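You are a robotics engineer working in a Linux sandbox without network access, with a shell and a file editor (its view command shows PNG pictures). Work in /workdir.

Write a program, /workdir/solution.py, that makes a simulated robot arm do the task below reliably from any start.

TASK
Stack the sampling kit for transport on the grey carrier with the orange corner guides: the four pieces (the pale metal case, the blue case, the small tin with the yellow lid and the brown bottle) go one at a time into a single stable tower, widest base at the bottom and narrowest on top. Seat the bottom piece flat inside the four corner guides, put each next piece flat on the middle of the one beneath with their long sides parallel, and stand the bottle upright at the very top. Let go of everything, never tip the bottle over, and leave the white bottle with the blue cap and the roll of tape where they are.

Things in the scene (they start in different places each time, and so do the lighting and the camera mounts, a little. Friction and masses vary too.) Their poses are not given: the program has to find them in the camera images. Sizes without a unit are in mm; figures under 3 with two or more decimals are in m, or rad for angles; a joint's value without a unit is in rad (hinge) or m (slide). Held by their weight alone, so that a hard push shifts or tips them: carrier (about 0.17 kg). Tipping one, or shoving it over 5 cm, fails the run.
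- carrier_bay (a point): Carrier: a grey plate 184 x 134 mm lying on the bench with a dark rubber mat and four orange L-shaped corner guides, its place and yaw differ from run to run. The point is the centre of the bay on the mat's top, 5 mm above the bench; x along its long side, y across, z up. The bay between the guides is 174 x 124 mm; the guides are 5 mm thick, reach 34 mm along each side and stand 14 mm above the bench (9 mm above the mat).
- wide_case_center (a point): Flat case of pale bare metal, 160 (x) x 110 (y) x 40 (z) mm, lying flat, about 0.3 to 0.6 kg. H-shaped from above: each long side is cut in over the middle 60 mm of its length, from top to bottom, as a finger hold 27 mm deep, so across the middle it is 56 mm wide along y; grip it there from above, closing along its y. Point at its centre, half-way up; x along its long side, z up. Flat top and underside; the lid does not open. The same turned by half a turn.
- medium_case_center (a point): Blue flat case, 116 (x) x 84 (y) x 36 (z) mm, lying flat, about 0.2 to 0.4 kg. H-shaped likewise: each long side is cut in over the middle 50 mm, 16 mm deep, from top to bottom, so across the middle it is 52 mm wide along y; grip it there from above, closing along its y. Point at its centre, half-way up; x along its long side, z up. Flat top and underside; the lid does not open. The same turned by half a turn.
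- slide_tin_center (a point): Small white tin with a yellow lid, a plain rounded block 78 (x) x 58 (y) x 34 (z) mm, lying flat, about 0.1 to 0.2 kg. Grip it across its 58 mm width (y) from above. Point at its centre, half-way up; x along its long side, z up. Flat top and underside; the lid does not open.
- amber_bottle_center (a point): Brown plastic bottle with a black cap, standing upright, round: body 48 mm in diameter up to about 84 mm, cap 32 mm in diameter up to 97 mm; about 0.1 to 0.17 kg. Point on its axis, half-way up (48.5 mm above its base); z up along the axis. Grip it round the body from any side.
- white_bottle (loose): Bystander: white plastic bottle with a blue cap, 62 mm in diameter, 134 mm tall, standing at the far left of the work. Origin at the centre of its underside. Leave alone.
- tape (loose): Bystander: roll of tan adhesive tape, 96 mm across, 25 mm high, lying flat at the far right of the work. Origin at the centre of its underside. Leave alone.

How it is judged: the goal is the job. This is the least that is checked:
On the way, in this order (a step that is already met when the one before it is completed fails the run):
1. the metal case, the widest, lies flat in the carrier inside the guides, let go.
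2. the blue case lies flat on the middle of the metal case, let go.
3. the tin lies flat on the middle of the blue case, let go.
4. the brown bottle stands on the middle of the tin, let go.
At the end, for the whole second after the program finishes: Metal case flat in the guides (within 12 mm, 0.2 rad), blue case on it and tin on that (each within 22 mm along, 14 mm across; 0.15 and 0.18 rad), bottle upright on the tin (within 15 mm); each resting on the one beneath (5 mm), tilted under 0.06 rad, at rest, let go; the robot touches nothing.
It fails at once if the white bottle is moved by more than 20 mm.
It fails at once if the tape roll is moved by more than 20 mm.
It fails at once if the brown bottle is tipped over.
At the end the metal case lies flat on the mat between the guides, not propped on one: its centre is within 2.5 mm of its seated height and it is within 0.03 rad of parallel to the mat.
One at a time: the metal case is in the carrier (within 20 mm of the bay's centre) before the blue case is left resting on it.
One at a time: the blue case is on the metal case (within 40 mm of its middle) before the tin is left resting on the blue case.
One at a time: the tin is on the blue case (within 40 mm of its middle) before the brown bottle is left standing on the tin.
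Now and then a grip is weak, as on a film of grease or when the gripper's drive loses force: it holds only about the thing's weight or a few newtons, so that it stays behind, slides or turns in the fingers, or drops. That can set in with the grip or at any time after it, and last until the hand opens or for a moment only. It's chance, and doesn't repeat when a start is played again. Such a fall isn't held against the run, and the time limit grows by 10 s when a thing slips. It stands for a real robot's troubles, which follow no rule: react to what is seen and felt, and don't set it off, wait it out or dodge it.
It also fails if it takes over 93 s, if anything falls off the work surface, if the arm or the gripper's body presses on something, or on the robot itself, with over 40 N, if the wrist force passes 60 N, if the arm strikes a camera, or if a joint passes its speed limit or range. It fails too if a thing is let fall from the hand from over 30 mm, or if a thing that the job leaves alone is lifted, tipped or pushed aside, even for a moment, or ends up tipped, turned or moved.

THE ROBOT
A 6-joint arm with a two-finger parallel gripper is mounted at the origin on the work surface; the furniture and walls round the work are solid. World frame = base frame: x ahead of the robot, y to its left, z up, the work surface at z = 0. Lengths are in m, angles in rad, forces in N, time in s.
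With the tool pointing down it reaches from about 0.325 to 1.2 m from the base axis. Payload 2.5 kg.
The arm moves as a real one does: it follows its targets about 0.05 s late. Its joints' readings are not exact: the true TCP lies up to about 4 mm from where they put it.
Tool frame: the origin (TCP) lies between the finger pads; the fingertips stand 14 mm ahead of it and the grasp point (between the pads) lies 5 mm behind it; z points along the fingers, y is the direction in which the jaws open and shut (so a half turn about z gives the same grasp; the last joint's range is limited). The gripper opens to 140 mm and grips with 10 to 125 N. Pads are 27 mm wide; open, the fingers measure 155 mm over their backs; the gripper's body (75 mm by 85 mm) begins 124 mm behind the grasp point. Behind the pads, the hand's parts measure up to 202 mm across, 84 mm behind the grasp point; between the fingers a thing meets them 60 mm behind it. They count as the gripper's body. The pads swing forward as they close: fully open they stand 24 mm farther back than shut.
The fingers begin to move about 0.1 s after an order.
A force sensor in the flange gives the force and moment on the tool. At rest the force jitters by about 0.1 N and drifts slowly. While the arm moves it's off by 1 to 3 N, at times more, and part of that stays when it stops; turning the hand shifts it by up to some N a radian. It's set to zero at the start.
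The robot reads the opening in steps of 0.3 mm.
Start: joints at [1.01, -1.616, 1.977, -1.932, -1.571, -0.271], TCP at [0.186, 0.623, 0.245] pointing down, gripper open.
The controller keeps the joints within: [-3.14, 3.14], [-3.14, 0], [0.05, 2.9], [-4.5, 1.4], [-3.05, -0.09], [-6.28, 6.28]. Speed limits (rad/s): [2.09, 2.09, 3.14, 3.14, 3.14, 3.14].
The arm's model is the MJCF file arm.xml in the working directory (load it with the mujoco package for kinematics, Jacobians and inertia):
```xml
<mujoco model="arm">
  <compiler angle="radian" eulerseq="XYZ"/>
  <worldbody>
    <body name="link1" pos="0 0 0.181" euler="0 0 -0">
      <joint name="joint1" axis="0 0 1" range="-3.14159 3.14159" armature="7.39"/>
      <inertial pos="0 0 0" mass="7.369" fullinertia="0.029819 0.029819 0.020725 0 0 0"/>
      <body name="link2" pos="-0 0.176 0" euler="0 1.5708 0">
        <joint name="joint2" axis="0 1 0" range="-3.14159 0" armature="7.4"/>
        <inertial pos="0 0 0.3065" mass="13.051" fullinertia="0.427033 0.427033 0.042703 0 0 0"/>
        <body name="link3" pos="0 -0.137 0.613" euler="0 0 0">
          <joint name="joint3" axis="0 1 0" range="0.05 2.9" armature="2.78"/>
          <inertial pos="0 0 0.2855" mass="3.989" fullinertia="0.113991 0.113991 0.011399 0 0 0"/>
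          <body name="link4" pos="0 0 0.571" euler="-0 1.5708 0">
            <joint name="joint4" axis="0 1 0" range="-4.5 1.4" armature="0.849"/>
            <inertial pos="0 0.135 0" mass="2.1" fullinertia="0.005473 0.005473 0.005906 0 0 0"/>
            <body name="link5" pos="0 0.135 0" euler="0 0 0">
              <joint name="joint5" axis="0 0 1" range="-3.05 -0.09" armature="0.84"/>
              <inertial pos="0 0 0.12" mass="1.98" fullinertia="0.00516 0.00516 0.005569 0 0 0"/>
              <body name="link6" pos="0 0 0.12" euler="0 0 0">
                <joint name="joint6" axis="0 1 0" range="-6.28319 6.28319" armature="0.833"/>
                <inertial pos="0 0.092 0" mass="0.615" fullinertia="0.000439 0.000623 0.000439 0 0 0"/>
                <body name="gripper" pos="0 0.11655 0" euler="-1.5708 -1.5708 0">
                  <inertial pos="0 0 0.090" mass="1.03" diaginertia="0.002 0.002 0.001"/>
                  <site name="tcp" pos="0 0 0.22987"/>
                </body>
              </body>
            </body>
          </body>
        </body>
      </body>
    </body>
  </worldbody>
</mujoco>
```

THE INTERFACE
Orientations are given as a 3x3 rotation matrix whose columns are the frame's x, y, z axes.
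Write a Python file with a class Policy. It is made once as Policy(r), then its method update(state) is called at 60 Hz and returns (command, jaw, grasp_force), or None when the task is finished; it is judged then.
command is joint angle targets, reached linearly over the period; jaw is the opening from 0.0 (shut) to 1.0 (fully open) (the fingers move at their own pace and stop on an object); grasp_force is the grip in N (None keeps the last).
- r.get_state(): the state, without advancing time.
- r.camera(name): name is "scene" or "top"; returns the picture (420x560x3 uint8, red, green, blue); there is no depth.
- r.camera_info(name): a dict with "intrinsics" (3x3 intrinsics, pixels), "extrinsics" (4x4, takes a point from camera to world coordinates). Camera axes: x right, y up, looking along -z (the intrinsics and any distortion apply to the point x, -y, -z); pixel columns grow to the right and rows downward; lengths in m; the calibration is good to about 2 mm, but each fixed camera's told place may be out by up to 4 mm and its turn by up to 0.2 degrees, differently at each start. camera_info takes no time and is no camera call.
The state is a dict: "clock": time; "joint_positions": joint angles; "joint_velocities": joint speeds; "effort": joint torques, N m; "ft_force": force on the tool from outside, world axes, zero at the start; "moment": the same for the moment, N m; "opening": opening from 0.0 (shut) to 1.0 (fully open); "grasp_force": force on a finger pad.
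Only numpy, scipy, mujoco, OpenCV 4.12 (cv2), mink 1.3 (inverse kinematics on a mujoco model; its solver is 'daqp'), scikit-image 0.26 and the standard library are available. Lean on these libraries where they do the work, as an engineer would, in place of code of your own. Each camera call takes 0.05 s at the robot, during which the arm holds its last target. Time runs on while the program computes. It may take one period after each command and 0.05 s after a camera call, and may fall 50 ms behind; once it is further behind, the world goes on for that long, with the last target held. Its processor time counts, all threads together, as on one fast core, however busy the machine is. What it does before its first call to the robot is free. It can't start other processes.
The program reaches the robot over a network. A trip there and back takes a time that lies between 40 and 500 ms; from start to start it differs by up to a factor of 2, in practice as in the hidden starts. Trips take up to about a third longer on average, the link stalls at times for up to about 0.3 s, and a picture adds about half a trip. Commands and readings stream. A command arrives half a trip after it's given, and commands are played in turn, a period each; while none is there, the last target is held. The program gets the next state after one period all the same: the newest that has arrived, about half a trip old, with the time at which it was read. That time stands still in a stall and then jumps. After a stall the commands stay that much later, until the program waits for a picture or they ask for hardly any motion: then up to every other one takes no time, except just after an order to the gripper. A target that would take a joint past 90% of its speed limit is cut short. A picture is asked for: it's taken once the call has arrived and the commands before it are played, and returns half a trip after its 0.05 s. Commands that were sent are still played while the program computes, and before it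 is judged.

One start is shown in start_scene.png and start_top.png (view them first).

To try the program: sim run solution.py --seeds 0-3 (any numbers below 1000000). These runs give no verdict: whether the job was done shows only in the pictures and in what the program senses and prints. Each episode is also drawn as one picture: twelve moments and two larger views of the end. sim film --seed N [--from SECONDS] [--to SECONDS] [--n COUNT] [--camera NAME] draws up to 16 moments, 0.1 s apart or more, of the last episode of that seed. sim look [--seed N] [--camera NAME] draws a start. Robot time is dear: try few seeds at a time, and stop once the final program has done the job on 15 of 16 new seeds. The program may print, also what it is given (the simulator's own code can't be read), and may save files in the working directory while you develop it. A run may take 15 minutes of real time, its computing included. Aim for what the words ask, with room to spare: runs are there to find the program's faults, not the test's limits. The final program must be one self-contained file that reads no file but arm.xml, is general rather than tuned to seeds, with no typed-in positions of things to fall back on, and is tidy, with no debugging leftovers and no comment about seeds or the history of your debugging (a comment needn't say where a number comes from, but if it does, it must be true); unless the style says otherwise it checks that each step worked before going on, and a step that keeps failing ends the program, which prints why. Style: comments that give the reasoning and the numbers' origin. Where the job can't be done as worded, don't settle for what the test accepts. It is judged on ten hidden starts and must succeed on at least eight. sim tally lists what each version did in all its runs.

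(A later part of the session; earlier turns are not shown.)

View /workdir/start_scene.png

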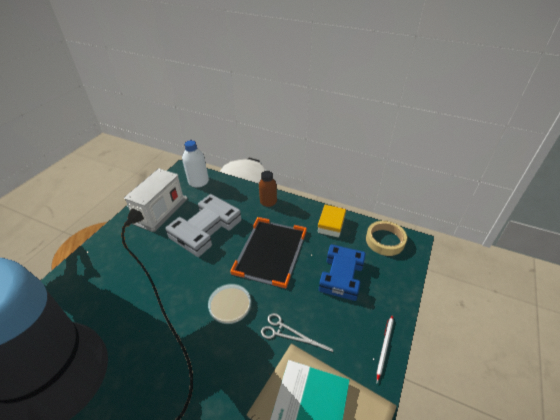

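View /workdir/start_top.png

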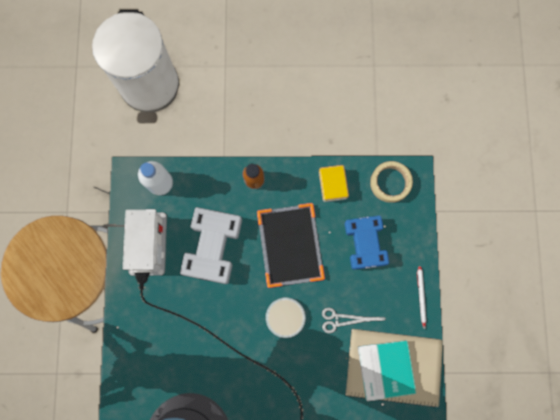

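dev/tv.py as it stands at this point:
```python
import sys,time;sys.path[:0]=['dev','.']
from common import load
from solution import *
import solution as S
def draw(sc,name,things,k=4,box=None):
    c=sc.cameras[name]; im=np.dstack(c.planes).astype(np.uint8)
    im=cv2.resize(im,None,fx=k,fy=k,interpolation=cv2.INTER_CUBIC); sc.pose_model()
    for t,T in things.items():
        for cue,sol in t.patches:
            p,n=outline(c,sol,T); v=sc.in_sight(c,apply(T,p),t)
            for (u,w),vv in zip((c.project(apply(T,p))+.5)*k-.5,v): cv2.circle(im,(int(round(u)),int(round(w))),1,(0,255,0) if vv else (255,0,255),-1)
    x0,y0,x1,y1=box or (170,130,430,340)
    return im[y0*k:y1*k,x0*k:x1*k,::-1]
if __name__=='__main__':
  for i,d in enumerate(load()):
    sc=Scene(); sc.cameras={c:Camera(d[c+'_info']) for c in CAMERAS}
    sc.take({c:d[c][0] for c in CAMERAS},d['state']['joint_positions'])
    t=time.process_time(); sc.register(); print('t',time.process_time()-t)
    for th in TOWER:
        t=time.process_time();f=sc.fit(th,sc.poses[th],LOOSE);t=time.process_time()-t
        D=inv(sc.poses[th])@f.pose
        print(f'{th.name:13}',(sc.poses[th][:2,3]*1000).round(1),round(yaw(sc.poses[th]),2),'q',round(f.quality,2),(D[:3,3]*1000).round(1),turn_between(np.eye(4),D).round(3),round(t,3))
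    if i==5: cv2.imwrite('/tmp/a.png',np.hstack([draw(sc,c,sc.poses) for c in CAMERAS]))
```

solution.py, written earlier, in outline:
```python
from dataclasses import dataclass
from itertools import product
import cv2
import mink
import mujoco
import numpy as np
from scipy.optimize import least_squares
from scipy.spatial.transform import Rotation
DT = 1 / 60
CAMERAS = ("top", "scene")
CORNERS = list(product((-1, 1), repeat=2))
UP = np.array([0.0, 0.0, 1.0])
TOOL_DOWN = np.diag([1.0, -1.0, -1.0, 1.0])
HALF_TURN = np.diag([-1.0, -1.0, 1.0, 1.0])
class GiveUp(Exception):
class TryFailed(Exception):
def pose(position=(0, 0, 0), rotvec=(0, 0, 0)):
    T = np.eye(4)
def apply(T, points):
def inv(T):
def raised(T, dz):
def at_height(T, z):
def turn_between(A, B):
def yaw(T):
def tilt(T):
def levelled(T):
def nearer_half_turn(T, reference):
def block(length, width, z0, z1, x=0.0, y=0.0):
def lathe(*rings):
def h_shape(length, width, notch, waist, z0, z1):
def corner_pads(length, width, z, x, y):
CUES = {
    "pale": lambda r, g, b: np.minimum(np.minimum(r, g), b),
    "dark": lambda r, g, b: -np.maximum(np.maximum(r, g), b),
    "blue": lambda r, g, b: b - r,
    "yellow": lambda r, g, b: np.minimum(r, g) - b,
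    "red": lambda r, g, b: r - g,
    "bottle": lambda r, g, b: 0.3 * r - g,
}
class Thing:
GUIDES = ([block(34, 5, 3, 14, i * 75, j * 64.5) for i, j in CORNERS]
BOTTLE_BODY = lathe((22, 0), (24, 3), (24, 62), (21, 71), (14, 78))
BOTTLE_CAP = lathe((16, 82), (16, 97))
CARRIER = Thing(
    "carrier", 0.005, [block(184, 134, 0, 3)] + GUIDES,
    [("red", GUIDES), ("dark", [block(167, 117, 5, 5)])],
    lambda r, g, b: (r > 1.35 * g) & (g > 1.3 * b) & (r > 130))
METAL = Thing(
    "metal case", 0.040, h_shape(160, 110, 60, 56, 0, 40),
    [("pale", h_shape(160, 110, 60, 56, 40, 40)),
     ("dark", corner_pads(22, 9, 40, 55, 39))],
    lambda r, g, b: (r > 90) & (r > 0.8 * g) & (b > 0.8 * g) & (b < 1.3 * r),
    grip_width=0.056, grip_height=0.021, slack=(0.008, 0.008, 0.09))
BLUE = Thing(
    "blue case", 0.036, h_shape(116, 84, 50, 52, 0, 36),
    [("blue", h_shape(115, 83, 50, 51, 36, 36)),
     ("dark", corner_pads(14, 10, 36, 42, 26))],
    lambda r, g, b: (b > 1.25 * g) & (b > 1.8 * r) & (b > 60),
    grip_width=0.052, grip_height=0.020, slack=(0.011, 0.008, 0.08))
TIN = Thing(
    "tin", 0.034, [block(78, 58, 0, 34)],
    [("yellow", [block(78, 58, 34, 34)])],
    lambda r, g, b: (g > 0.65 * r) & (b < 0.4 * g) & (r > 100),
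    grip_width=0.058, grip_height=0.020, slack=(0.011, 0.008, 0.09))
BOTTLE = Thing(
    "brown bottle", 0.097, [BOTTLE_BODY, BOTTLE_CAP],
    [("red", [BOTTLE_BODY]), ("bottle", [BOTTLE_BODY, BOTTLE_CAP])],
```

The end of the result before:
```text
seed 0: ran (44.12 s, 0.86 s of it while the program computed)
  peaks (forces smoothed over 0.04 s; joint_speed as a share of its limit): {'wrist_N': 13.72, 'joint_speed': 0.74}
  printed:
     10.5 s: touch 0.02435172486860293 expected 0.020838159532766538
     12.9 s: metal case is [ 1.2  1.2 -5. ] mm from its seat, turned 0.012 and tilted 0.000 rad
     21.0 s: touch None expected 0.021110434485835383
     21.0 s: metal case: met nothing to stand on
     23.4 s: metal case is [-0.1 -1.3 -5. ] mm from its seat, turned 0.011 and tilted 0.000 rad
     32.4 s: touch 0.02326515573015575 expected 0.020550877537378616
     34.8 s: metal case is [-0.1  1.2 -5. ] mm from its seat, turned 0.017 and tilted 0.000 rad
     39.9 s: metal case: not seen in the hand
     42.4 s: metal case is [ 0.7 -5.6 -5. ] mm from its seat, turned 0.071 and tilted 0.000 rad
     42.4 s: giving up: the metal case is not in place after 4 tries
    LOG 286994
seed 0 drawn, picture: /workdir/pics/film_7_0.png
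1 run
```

```bash
cd /workdir; python -c "import matplotlib" ; cat > dev/show.py <<'E'
import sys,pickle;sys.path[:0]=['dev','.']
from solution import *
np.set_printoptions(suppress=True,linewidth=200,precision=3)
def get(k): return pickle.load(open(f'data/r{k}.pkl','rb'))
def fits(d,t0=0.6,t1=999):
    for i,l in enumerate(d['looks']):
        if not t0<l['t']<t1 or i==0: continue
        print('look',i,round(l['t'],1),'hand',(l['hand'][:3,3]*1000).round(1))
        for n,g,sp,p,q in l['fits']:
            if sp[1]>0.009 and '-a' not in sys.argv: continue
            D=inv(g)@p; print('   ',n,(p[:3,3]*1000).round(1),'d',(D[:3,3]*1000).round(1),turn_between(np.eye(4),D),'tilt %.3f q %.2f'%(tilt(p),q))
def log(d,a,b,k=3):
    L=d['log']
    for r in L[(L[:,0]>a)&(L[:,0]<b)][::k]: print('%.2f'%r[0],(r[1:4]*1000).round(1),'lag',((r[4:7]-r[1:4])*1000).round(1),'F',r[7:10].round(1),'M',r[10:13].round(2),r[13:].round(1))
def pics(d,idx,out='/tmp/a.png',k=5,R=42):
    from tv import draw
    sc=Scene(); sc.cameras={c:Camera(d['info'][c]) for c in CAMERAS}; N={t.name:t for t in TOWER}; cols=[]
    for i in idx:
        l=d['looks'][i]
        for c in CAMERAS: sc.cameras[c].pose=l['cam'][c]
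        sc.take(l['im'],l['q']); sc.poses={N[n]:T for n,T in l['poses'].items()}
        n=l['fits'][0][0]; f=max((f for f in l['fits'] if f[0]==n),key=lambda f:f[4]); col=[]
        for c in CAMERAS:
            u,v=sc.cameras[c].project(f[3][:3,3]+.03*UP).astype(int)
            col.append(draw(sc,c,{N[n]:f[3]},k,(u-R,v-R,u+R,v+R)))
        cols.append(np.vstack(col))
    cv2.imwrite(out,np.hstack(cols))
E
python -c "
import sys;sys.path[:0]=['dev']
from show import *
d=get(286994);fits(d);log(d,3.8,7,5);log(d,8.5,11.2,3);pics(d,[1,2,3,4])
"
```

View /tmp/a.png

View /workdir/pics/film_7_0.png

```text
look 1 4.8 hand [ 440.5 -215.9   16.3]
    metal case [ 441.3 -216.9   -5. ] d [ 0.8 -1.2 -0.1] [-0.001 -0.033 -0.005] tilt 0.036 q 0.67
look 2 5.6 hand [ 440.2 -215.7   31. ]
    metal case [ 441.  -216.4    9.1] d [-0.   0.2 -0.7] [-0.    -0.001 -0.001] tilt 0.037 q 0.66
    metal case [ 440.9 -216.3    9.1] d [-0.   0.3 -0.7] [ 0.    -0.002 -0.001] tilt 0.037 q 0.67
look 3 7.7 hand [ 436.1 -398.3   47.8]
    metal case [ 434.4 -397.8   25.8] d [-1.7  1.2 -0.7] [-0.    -0.003 -0.007] tilt 0.002 q 0.61
    metal case [ 434.4 -397.7   25.6] d [-1.7  1.2 -0.9] [ 0.    -0.001 -0.007] tilt 0.001 q 0.60
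look 4 12.9 hand [399.9 160.3 250.1]
look 5 16.2 hand [ 437.6 -398.7   21.5]
    metal case [ 437.7 -398.2   -2.3] d [ 0.1  1.1 -2.3] [-0.004 -0.025 -0.003] tilt 0.026 q 0.64
look 6 17.0 hand [ 437.2 -398.1   35.9]
    metal case [ 436.7 -397.3   12.4] d [-0.6  0.   0.3] [-0.001 -0.003 -0.001] tilt 0.028 q 0.65
    metal case [ 436.8 -397.4   12.3] d [-0.5  0.   0.2] [-0.001 -0.003 -0.001] tilt 0.028 q 0.64
look 7 18.1 hand [ 436.1 -400.4   50.4]
    metal case [ 436.3 -399.6   26.2] d [ 0.6  0.1 -0.4] [ 0.001 -0.011 -0.006] tilt 0.010 q 0.64
    metal case [ 436.3 -399.5   26.1] d [ 0.6  0.2 -0.5] [ 0.001 -0.01  -0.005] tilt 0.010 q 0.65
look 8 23.4 hand [399.9 160.3 250.1]
look 9 27.1 hand [ 435.5 -400.7   21.3]
    metal case [ 436.  -400.9   -0.1] d [ 0.4 -1.1 -0.1] [-0.005 -0.046 -0.012] tilt 0.046 q 0.63
look 10 28.0 hand [ 435.3 -400.2   35.9]
    metal case [ 435.8 -399.8   12.8] d [-0.2  0.6 -1.6] [-0.001  0.009  0.002] tilt 0.037 q 0.65
    metal case [ 435.8 -399.8   12.8] d [-0.2  0.6 -1.7] [-0.     0.008  0.001] tilt 0.037 q 0.66
look 11 29.3 hand [ 436.3 -398.1   48. ]
    metal case [ 435.6 -398.    25.5] d [-0.2 -0.1 -1.1] [ 0.001  0.001 -0.005] tilt 0.002 q 0.60
    metal case [ 435.6 -398.    25.6] d [-0.2 -0.1 -1.1] [ 0.001  0.001 -0.005] tilt 0.002 q 0.60
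look 12 34.8 hand [399.9 160.3 250.1]
look 13 38.1 hand [ 436.9 -398.    21.4]
    metal case [ 437.8 -397.5   -2. ] d [ 0.8  0.2 -2. ] [-0.004 -0.035 -0.004] tilt 0.035 q 0.66
look 14 38.9 hand [ 436.6 -397.4   35.9]
    metal case [ 436.7 -396.8   12.5] d [-0.8 -0.  -0. ] [-0.001  0.001 -0.002] tilt 0.034 q 0.64
    metal case [ 436.7 -396.8   12.4] d [-0.9 -0.  -0.1] [-0.001  0.001 -0.002] tilt 0.033 q 0.64
look 15 39.9 hand [ 436.4 -399.    49.9]
    metal case [ 436.6 -398.4   26.3] d [ 0.1 -0.1 -0.2] [ 0.    -0.009 -0.009] tilt 0.008 q 0.59
    metal case [ 436.4 -398.3   26.2] d [-0.1 -0.1 -0.4] [ 0.001 -0.007 -0.008] tilt 0.006 q 0.59
look 16 42.4 hand [399.9 160.3 250.1]
3.81 [ 440.2 -215.9   63.6] lag [-0.1  0.1 -9.2] F [ 6.8 -7.1  0.1] M [-0.23 -0.22 -0.08] [86.1  0.  86. ]
3.89 [ 440.4 -216.    58.8] lag [ -0.2   0.2 -14.8] F [ 7.1 -6.4  0.6] M [-0.2  -0.21 -0.07] [86.1  0.  86. ]
3.98 [ 440.3 -215.9   50.1] lag [ -0.1   0.1 -17.3] F [ 6.6 -6.6  0.4] M [-0.2  -0.2  -0.07] [86.1  0.  86. ]
4.06 [ 440.3 -215.9   39.1] lag [ -0.1   0.1 -15.5] F [ 6.8 -6.3  1.2] M [-0.19 -0.2  -0.07] [86.1  0.  86. ]
4.14 [ 440.2 -215.7   28.3] lag [  0.1  -0.  -10.3] F [ 6.7 -7.4 -0.9] M [-0.18 -0.21 -0.07] [86.1  0.  86. ]
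4.22 [ 440.1 -215.6   20.5] lag [ 0.2 -0.2 -4.2] F [ 7.8 -7.3 -0.5] M [-0.21 -0.24 -0.08] [86.1  0.  86. ]
4.30 [ 440.  -215.6   16.9] lag [ 0.2 -0.2 -0.8] F [ 7.3 -6.6 -1.2] M [-0.22 -0.22 -0.09] [86.1  0.  86. ]
4.38 [ 440.1 -215.6   15.9] lag [ 0.2 -0.1  0.2] F [ 6.1 -6.7 -1.3] M [-0.23 -0.18 -0.07] [86.1  0.   0. ]
4.47 [ 440.2 -215.7   16. ] lag [ 0.  -0.   0.1] F [ 6.6 -6.3 -1. ] M [-0.23 -0.2  -0.07] [86.1  0.   0. ]
4.56 [ 440.3 -215.8   16.1] lag [0. 0. 0.] F [ 6.7 -6.5 -0.9] M [-0.23 -0.21 -0.07] [83.8  0.   0. ]
4.63 [ 440.3 -215.8   16.1] lag [ 0. -0.  0.] F [ 6.4 -6.5 -0.7] M [-0.23 -0.2  -0.07] [65.8  0.   0. ]
4.72 [ 440.5 -215.9   16.3] lag [-0.2  0.1 -0.2] F [ 7.1 -6.4  4.2] M [-0.06 -0.29 -0.08] [54.9 41.9  0. ]
4.80 [ 440.5 -215.9   16.3] lag [-0.2  0.2 -0.2] F [ 6.8 -6.   3.9] M [ 0.13 -0.15 -0.09] [54.9 41.9  0. ]
5.18 [ 440.5 -216.    16.3] lag [-0.2  0.2  0.2] F [ 6.7 -6.   3.8] M [ 0.12 -0.16 -0.08] [54.9 41.9  0. ]
5.27 [ 440.4 -215.9   16.4] lag [-0.2  0.1  3.8] F [ 7.8 -7.7 -2.5] M [-0.34 -0.41 -0.08] [54.9 41.3  0. ]
5.35 [ 439.9 -215.4   17.8] lag [ 0.4 -0.4  8.4] F [ 6.7 -5.9 -6. ] M [-0.19 -0.19 -0.07] [54.9 41.1  0. ]
5.42 [ 439.8 -215.3   22.3] lag [ 0.5 -0.5  8.1] F [ 6.3 -6.9 -6.1] M [-0.23 -0.21 -0.07] [54.9 41.1  0. ]
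5.52 [ 440.  -215.5   28.6] lag [ 0.2 -0.3  2.6] F [ 6.4 -7.5 -3.8] M [-0.25 -0.25 -0.08] [54.9 41.1  0. ]
5.60 [ 440.2 -215.7   30.9] lag [ 0.1 -0.1  0.2] F [ 6.3 -6.5 -4.8] M [-0.22 -0.24 -0.08] [54.9 41.1  0. ]
5.97 [ 440.  -215.5   30.8] lag [ 0.3 -0.3  1.4] F [ 6.7 -6.7 -5.5] M [-0.22 -0.22 -0.08] [54.9 41.1  0. ]
6.05 [ 439.9 -215.4   31.1] lag [ 0.6 -0.3  6.8] F [ 6.4 -6.6 -6.4] M [-0.23 -0.2  -0.07] [54.9 41.1  0. ]
6.13 [ 439.8 -215.2   34.2] lag [ 1.  -0.6 12.2] F [ 5.5 -7.  -7.6] M [-0.24 -0.16 -0.07] [54.9 41.1  0. ]
6.22 [ 440.1 -215.2   41.9] lag [ 0.9 -0.5 10.3] F [ 6.8 -8.5 -5.5] M [-0.23 -0.31 -0.07] [54.9 41.1  0. ]
6.30 [ 440.8 -215.6   49.9] lag [ 0.2 -1.5  3.5] F [ 6.3 -6.7 -3.9] M [-0.18 -0.4  -0.06] [54.9 41.1  0. ]
6.38 [ 441.1 -216.1   53.1] lag [-0.2 -5.6  0.3] F [ 8.  -5.7 -4.7] M [-0.08 -0.45 -0.07] [54.9 41.1  0. ]
6.46 [ 440.9 -218.5   53.2] lag [ -0.2 -12.7   0.1] F [ 6.5 -4.9 -5.7] M [ 0.06 -0.36 -0.06] [54.9 41.1  0. ]
6.55 [ 440.4 -225.9   52.9] lag [ -0.2 -20.3   0.4] F [ 5.2 -5.4 -5.9] M [ 0.14 -0.35 -0.07] [54.9 41.1  0. ]
6.63 [ 440.1 -238.4   52.9] lag [ -0.4 -27.8   0.4] F [ 6.6 -4.6 -5.5] M [ 0.14 -0.38 -0.07] [54.9 41.1  0. ]
6.72 [ 439.7 -256.2   52.9] lag [ -0.5 -33.5   0.4] F [ 7.5 -6.2 -4.4] M [ 0.05 -0.36 -0.08] [54.9 41.1  0. ]
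6.79 [ 439.3 -276.    53. ] lag [ -0.7 -38.6   0.3] F [ 6.5 -6.7 -5.9] M [-0.06 -0.36 -0.06] [54.9 41.1  0. ]
6.88 [ 438.6 -303.    53. ] lag [ -0.7 -36.    0.3] F [ 8.8 -7.5 -3. ] M [-0.23 -0.41 -0.09] [54.9 41.1  0. ]
6.97 [ 438.  -327.9   53. ] lag [ -0.6 -32.7   0.3] F [ 7.  -8.3 -5.2] M [-0.36 -0.36 -0.07] [54.9 41.1  0. ]
8.52 [ 438.1 -400.5   43.6] lag [ 0.1 -0.3 -4.5] F [ 6.7 -9.  -5.1] M [-0.33 -0.36 -0.1 ] [54.9 41.1  0. ]
8.56 [ 438.  -400.4   41.9] lag [ 0.2 -0.3 -4.5] F [ 6.6 -8.9 -5.3] M [-0.3  -0.31 -0.08] [54.9 41.1  0. ]
8.61 [ 438.  -400.4   40.1] lag [ 0.2 -0.4 -4. ] F [  6.8 -10.2  -5.7] M [-0.36 -0.37 -0.09] [54.9 41.1  0. ]
8.67 [ 438.  -400.4   38. ] lag [ 0.2 -0.4 -2.9] F [ 6.4 -9.7 -5.8] M [-0.33 -0.35 -0.08] [54.9 41.1  0. ]
8.72 [ 438.  -400.4   36.5] lag [ 0.2 -0.4 -2.3] F [ 7.1 -9.5 -4.7] M [-0.35 -0.38 -0.08] [54.9 41.1  0. ]
8.77 [ 438.  -400.4   35.3] lag [ 0.2 -0.4 -1.7] F [ 7.8 -9.3 -5.7] M [-0.35 -0.38 -0.09] [54.9 41.1  0. ]
8.81 [ 438.  -400.4   34.5] lag [ 0.2 -0.4 -1.5] F [ 7.2 -9.1 -5.4] M [-0.34 -0.38 -0.09] [54.9 41.1  0. ]
8.87 [ 438.  -400.4   33.5] lag [ 0.2 -0.4 -1. ] F [ 6.7 -9.  -5.4] M [-0.33 -0.37 -0.08] [54.9 41.1  0. ]
8.91 [ 438.  -400.4   33. ] lag [ 0.2 -0.4 -0.9] F [ 6.9 -9.4 -4.9] M [-0.34 -0.38 -0.09] [54.9 41.1  0. ]
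8.96 [ 438.  -400.4   32.5] lag [ 0.2 -0.4 -0.6] F [ 6.6 -9.8 -4.9] M [-0.35 -0.35 -0.09] [54.9 41.1  0. ]
9.02 [ 438.  -400.4   31.9] lag [ 0.2 -0.4 -0.4] F [ 6.3 -9.7 -4.8] M [-0.36 -0.34 -0.08] [54.9 41.1  0. ]
9.07 [ 438.  -400.4   31.6] lag [ 0.2 -0.4 -0.4] F [  6.1 -10.2  -5. ] M [-0.37 -0.34 -0.09] [54.9 41.1  0. ]
9.11 [ 438.  -400.4   31.4] lag [ 0.2 -0.4 -0.5] F [  6.  -10.   -5.1] M [-0.36 -0.35 -0.09] [54.9 41.1  0. ]
9.17 [ 438.  -400.4   31. ] lag [ 0.2 -0.4 -0.4] F [ 6.6 -9.6 -5. ] M [-0.35 -0.36 -0.09] [54.9 41.1  0. ]
9.22 [ 438.  -400.4   30.7] lag [ 0.2 -0.4 -0.4] F [  6.3 -10.   -4.8] M [-0.35 -0.36 -0.09] [54.9 41.1  0. ]
9.26 [ 438.  -400.4   30.5] lag [ 0.2 -0.4 -0.5] F [ 6.4 -9.7 -4.3] M [-0.34 -0.36 -0.1 ] [54.9 41.1  0. ]
9.32 [ 438.  -400.4   30.1] lag [ 0.2 -0.3 -0.4] F [ 6.7 -9.5 -4.5] M [-0.34 -0.36 -0.09] [54.9 41.1  0. ]
9.36 [ 438.  -400.4   29.9] lag [ 0.2 -0.4 -0.5] F [ 7.2 -9.  -4.8] M [-0.34 -0.38 -0.09] [54.9 41.1  0. ]
9.42 [ 438.  -400.4   29.5] lag [ 0.2 -0.4 -0.4] F [ 6.9 -9.6 -4.9] M [-0.36 -0.37 -0.09] [54.9 41.1  0. ]
9.45 [ 438.  -400.4   29.3] lag [ 0.2 -0.4 -0.5] F [ 6.7 -9.4 -4.9] M [-0.34 -0.36 -0.1 ] [54.9 41.1  0. ]
9.45 [ 438.  -400.4   29.3] lag [ 0.2 -0.4 -0.8] F [ 6.7 -9.4 -4.9] M [-0.34 -0.36 -0.1 ] [54.9 41.1  0. ]
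9.56 [ 438.  -400.4   28.8] lag [ 0.2 -0.4 -0.6] F [ 7.1 -9.5 -5.3] M [-0.36 -0.36 -0.09] [54.9 41.1  0. ]
9.62 [ 438.  -400.4   28.6] lag [ 0.2 -0.4 -0.7] F [ 7.2 -9.8 -4.9] M [-0.36 -0.37 -0.1 ] [54.9 41.1  0. ]
9.67 [ 438.  -400.4   28.4] lag [ 0.2 -0.3 -0.8] F [  6.5 -10.3  -4.7] M [-0.37 -0.36 -0.08] [54.9 41.1  0. ]
9.72 [ 438.  -400.4   28.1] lag [ 0.2 -0.4 -0.8] F [  6.6 -10.2  -5.3] M [-0.37 -0.36 -0.09] [54.9 41.1  0. ]
9.77 [ 438.  -400.4   27.8] lag [ 0.2 -0.3 -0.8] F [  6.5 -10.   -4.9] M [-0.37 -0.36 -0.1 ] [54.9 41.1  0. ]
9.81 [ 438.  -400.4   27.5] lag [ 0.2 -0.4 -0.8] F [  7.  -10.4  -4.8] M [-0.38 -0.37 -0.1 ] [54.9 41.1  0. ]
9.87 [ 438.  -400.4   27.2] lag [ 0.2 -0.4 -0.8] F [  6.9 -10.   -5. ] M [-0.36 -0.37 -0.1 ] [54.9 41.1  0. ]
9.91 [ 438.  -400.4   26.9] lag [ 0.2 -0.4 -0.8] F [  6.8 -10.   -4.5] M [-0.36 -0.37 -0.09] [54.9 41.1  0. ]
9.97 [ 438.  -400.4   26.6] lag [ 0.2 -0.4 -0.8] F [  6.4 -10.4  -4.7] M [-0.37 -0.37 -0.09] [54.9 41.1  0. ]
10.02 [ 438.  -400.4   26.3] lag [ 0.2 -0.4 -0.8] F [  6.2 -10.1  -4.6] M [-0.37 -0.35 -0.09] [54.9 41.1  0. ]
10.07 [ 438.  -400.4   26. ] lag [ 0.2 -0.4 -0.8] F [ 6.7 -9.8 -4.6] M [-0.36 -0.37 -0.09] [54.9 41.1  0. ]
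10.11 [ 438.  -400.4   25.7] lag [ 0.2 -0.4 -0.8] F [ 6.6 -9.4 -4.2] M [-0.33 -0.37 -0.1 ] [54.9 41.1  0. ]
10.17 [ 438.  -400.4   25.4] lag [ 0.2 -0.4 -0.8] F [ 6.9 -9.  -4.5] M [-0.34 -0.39 -0.1 ] [54.9 41.1  0. ]
10.22 [ 438.  -400.4   25.1] lag [ 0.2 -0.4 -0.8] F [ 6.8 -9.6 -4.8] M [-0.35 -0.37 -0.09] [54.9 41.1  0. ]
10.27 [ 438.  -400.4   24.8] lag [ 0.2 -0.4 -0.8] F [ 7.  -9.7 -5. ] M [-0.36 -0.38 -0.09] [54.9 41.1  0. ]
10.32 [ 438.  -400.4   24.5] lag [ 0.2 -0.4 -0.8] F [  7.1 -10.1  -4.7] M [-0.36 -0.38 -0.1 ] [54.9 41.1  0. ]
10.36 [ 438.  -400.4   24.2] lag [ 0.2 -0.4 -0.8] F [  7.1 -10.1  -4.4] M [-0.35 -0.37 -0.1 ] [54.9 41.1  0. ]
10.41 [ 438.  -400.4   23.9] lag [ 0.2 -0.4 -0.8] F [ 6.  -8.9 -3.1] M [-0.26 -0.2  -0.1 ] [54.9 41.3  0. ]
10.46 [ 438.  -400.5   23.7] lag [ 0.2 -0.3 -0.9] F [ 5.9 -8.2 -1.1] M [-0.16 -0.12 -0.09] [54.9 41.5  0. ]
10.52 [ 438.1 -400.6   23.5] lag [ 0.1 -0.2  0.5] F [ 5.3 -7.6  1. ] M [-0.1  -0.08 -0.09] [54.9 41.7  0. ]
10.57 [ 438.1 -400.7   23.3] lag [ 0.1 -0.1  0.7] F [ 4.7 -7.6  3. ] M [-0.05 -0.04 -0.09] [54.9 41.8 86. ]
10.62 [ 438.2 -400.8   23.1] lag [-0.   0.   0.9] F [ 4.4 -7.1  5.2] M [ 0.04  0.01 -0.08] [54.9 42.  86. ]
10.67 [ 438.2 -400.8   23.6] lag [-0.   0.   0.4] F [ 9.4 -9.8 -0.3] M [-0.55 -1.07 -0.06] [54.9 41.4 86. ]
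10.72 [ 438.2 -400.8   23.9] lag [-0.  -0.   0.1] F [ 7.3 -9.7 -3.3] M [-0.49 -0.5  -0.09] [54.9 41.2 86. ]
10.76 [ 438.1 -400.6   23.8] lag [ 0.1 -0.1  0.1] F [ 6.1 -9.3 -0.4] M [-0.3  -0.21 -0.09] [57.2  0.  86. ]
10.82 [ 438.2 -400.7   23.9] lag [ 0.  -0.1  0. ] F [ 6.7 -9.4  0.4] M [-0.32 -0.3  -0.09] [70.8  0.  86. ]
10.87 [ 438.2 -400.8   23.9] lag [ 0. -0.  0.] F [ 6.8 -9.1  0.5] M [-0.31 -0.3  -0.09] [83.5  0.  86. ]
10.91 [ 438.2 -400.8   24. ] lag [-0.   0.   0.9] F [ 7.1 -9.   0.3] M [-0.32 -0.3  -0.08] [85.8  0.  86. ]
10.97 [ 438.2 -400.8   24. ] lag [ 0.  -0.   4.5] F [ 6.7 -9.   0.4] M [-0.31 -0.3  -0.09] [85.8  0.  86. ]
11.01 [ 438.2 -400.8   24. ] lag [ 0.1 -0.  12.4] F [ 6.9 -9.1 -0. ] M [-0.31 -0.3  -0.09] [86.1  0.  86. ]
11.07 [ 438.1 -400.6   24.8] lag [ 0.4 -0.2 24.3] F [ 6.9 -9.2 -2.1] M [-0.34 -0.3  -0.09] [86.1  0.  86. ]
11.12 [ 438.  -400.4   28. ] lag [ 0.7 -0.5 38.5] F [  5.8 -10.4  -4.2] M [-0.35 -0.28 -0.1 ] [86.1  0.  86. ]
11.17 [ 437.9 -400.2   35.2] lag [ 1.  -0.8 52. ] F [ 5.3 -8.8 -5.2] M [-0.36 -0.29 -0.09] [86.1  0.  86. ]
Traceback (most recent call last):
  File "<string>", line 1, in <module>
    import matplotlib
ModuleNotFoundError: No module named 'matplotlib'
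```

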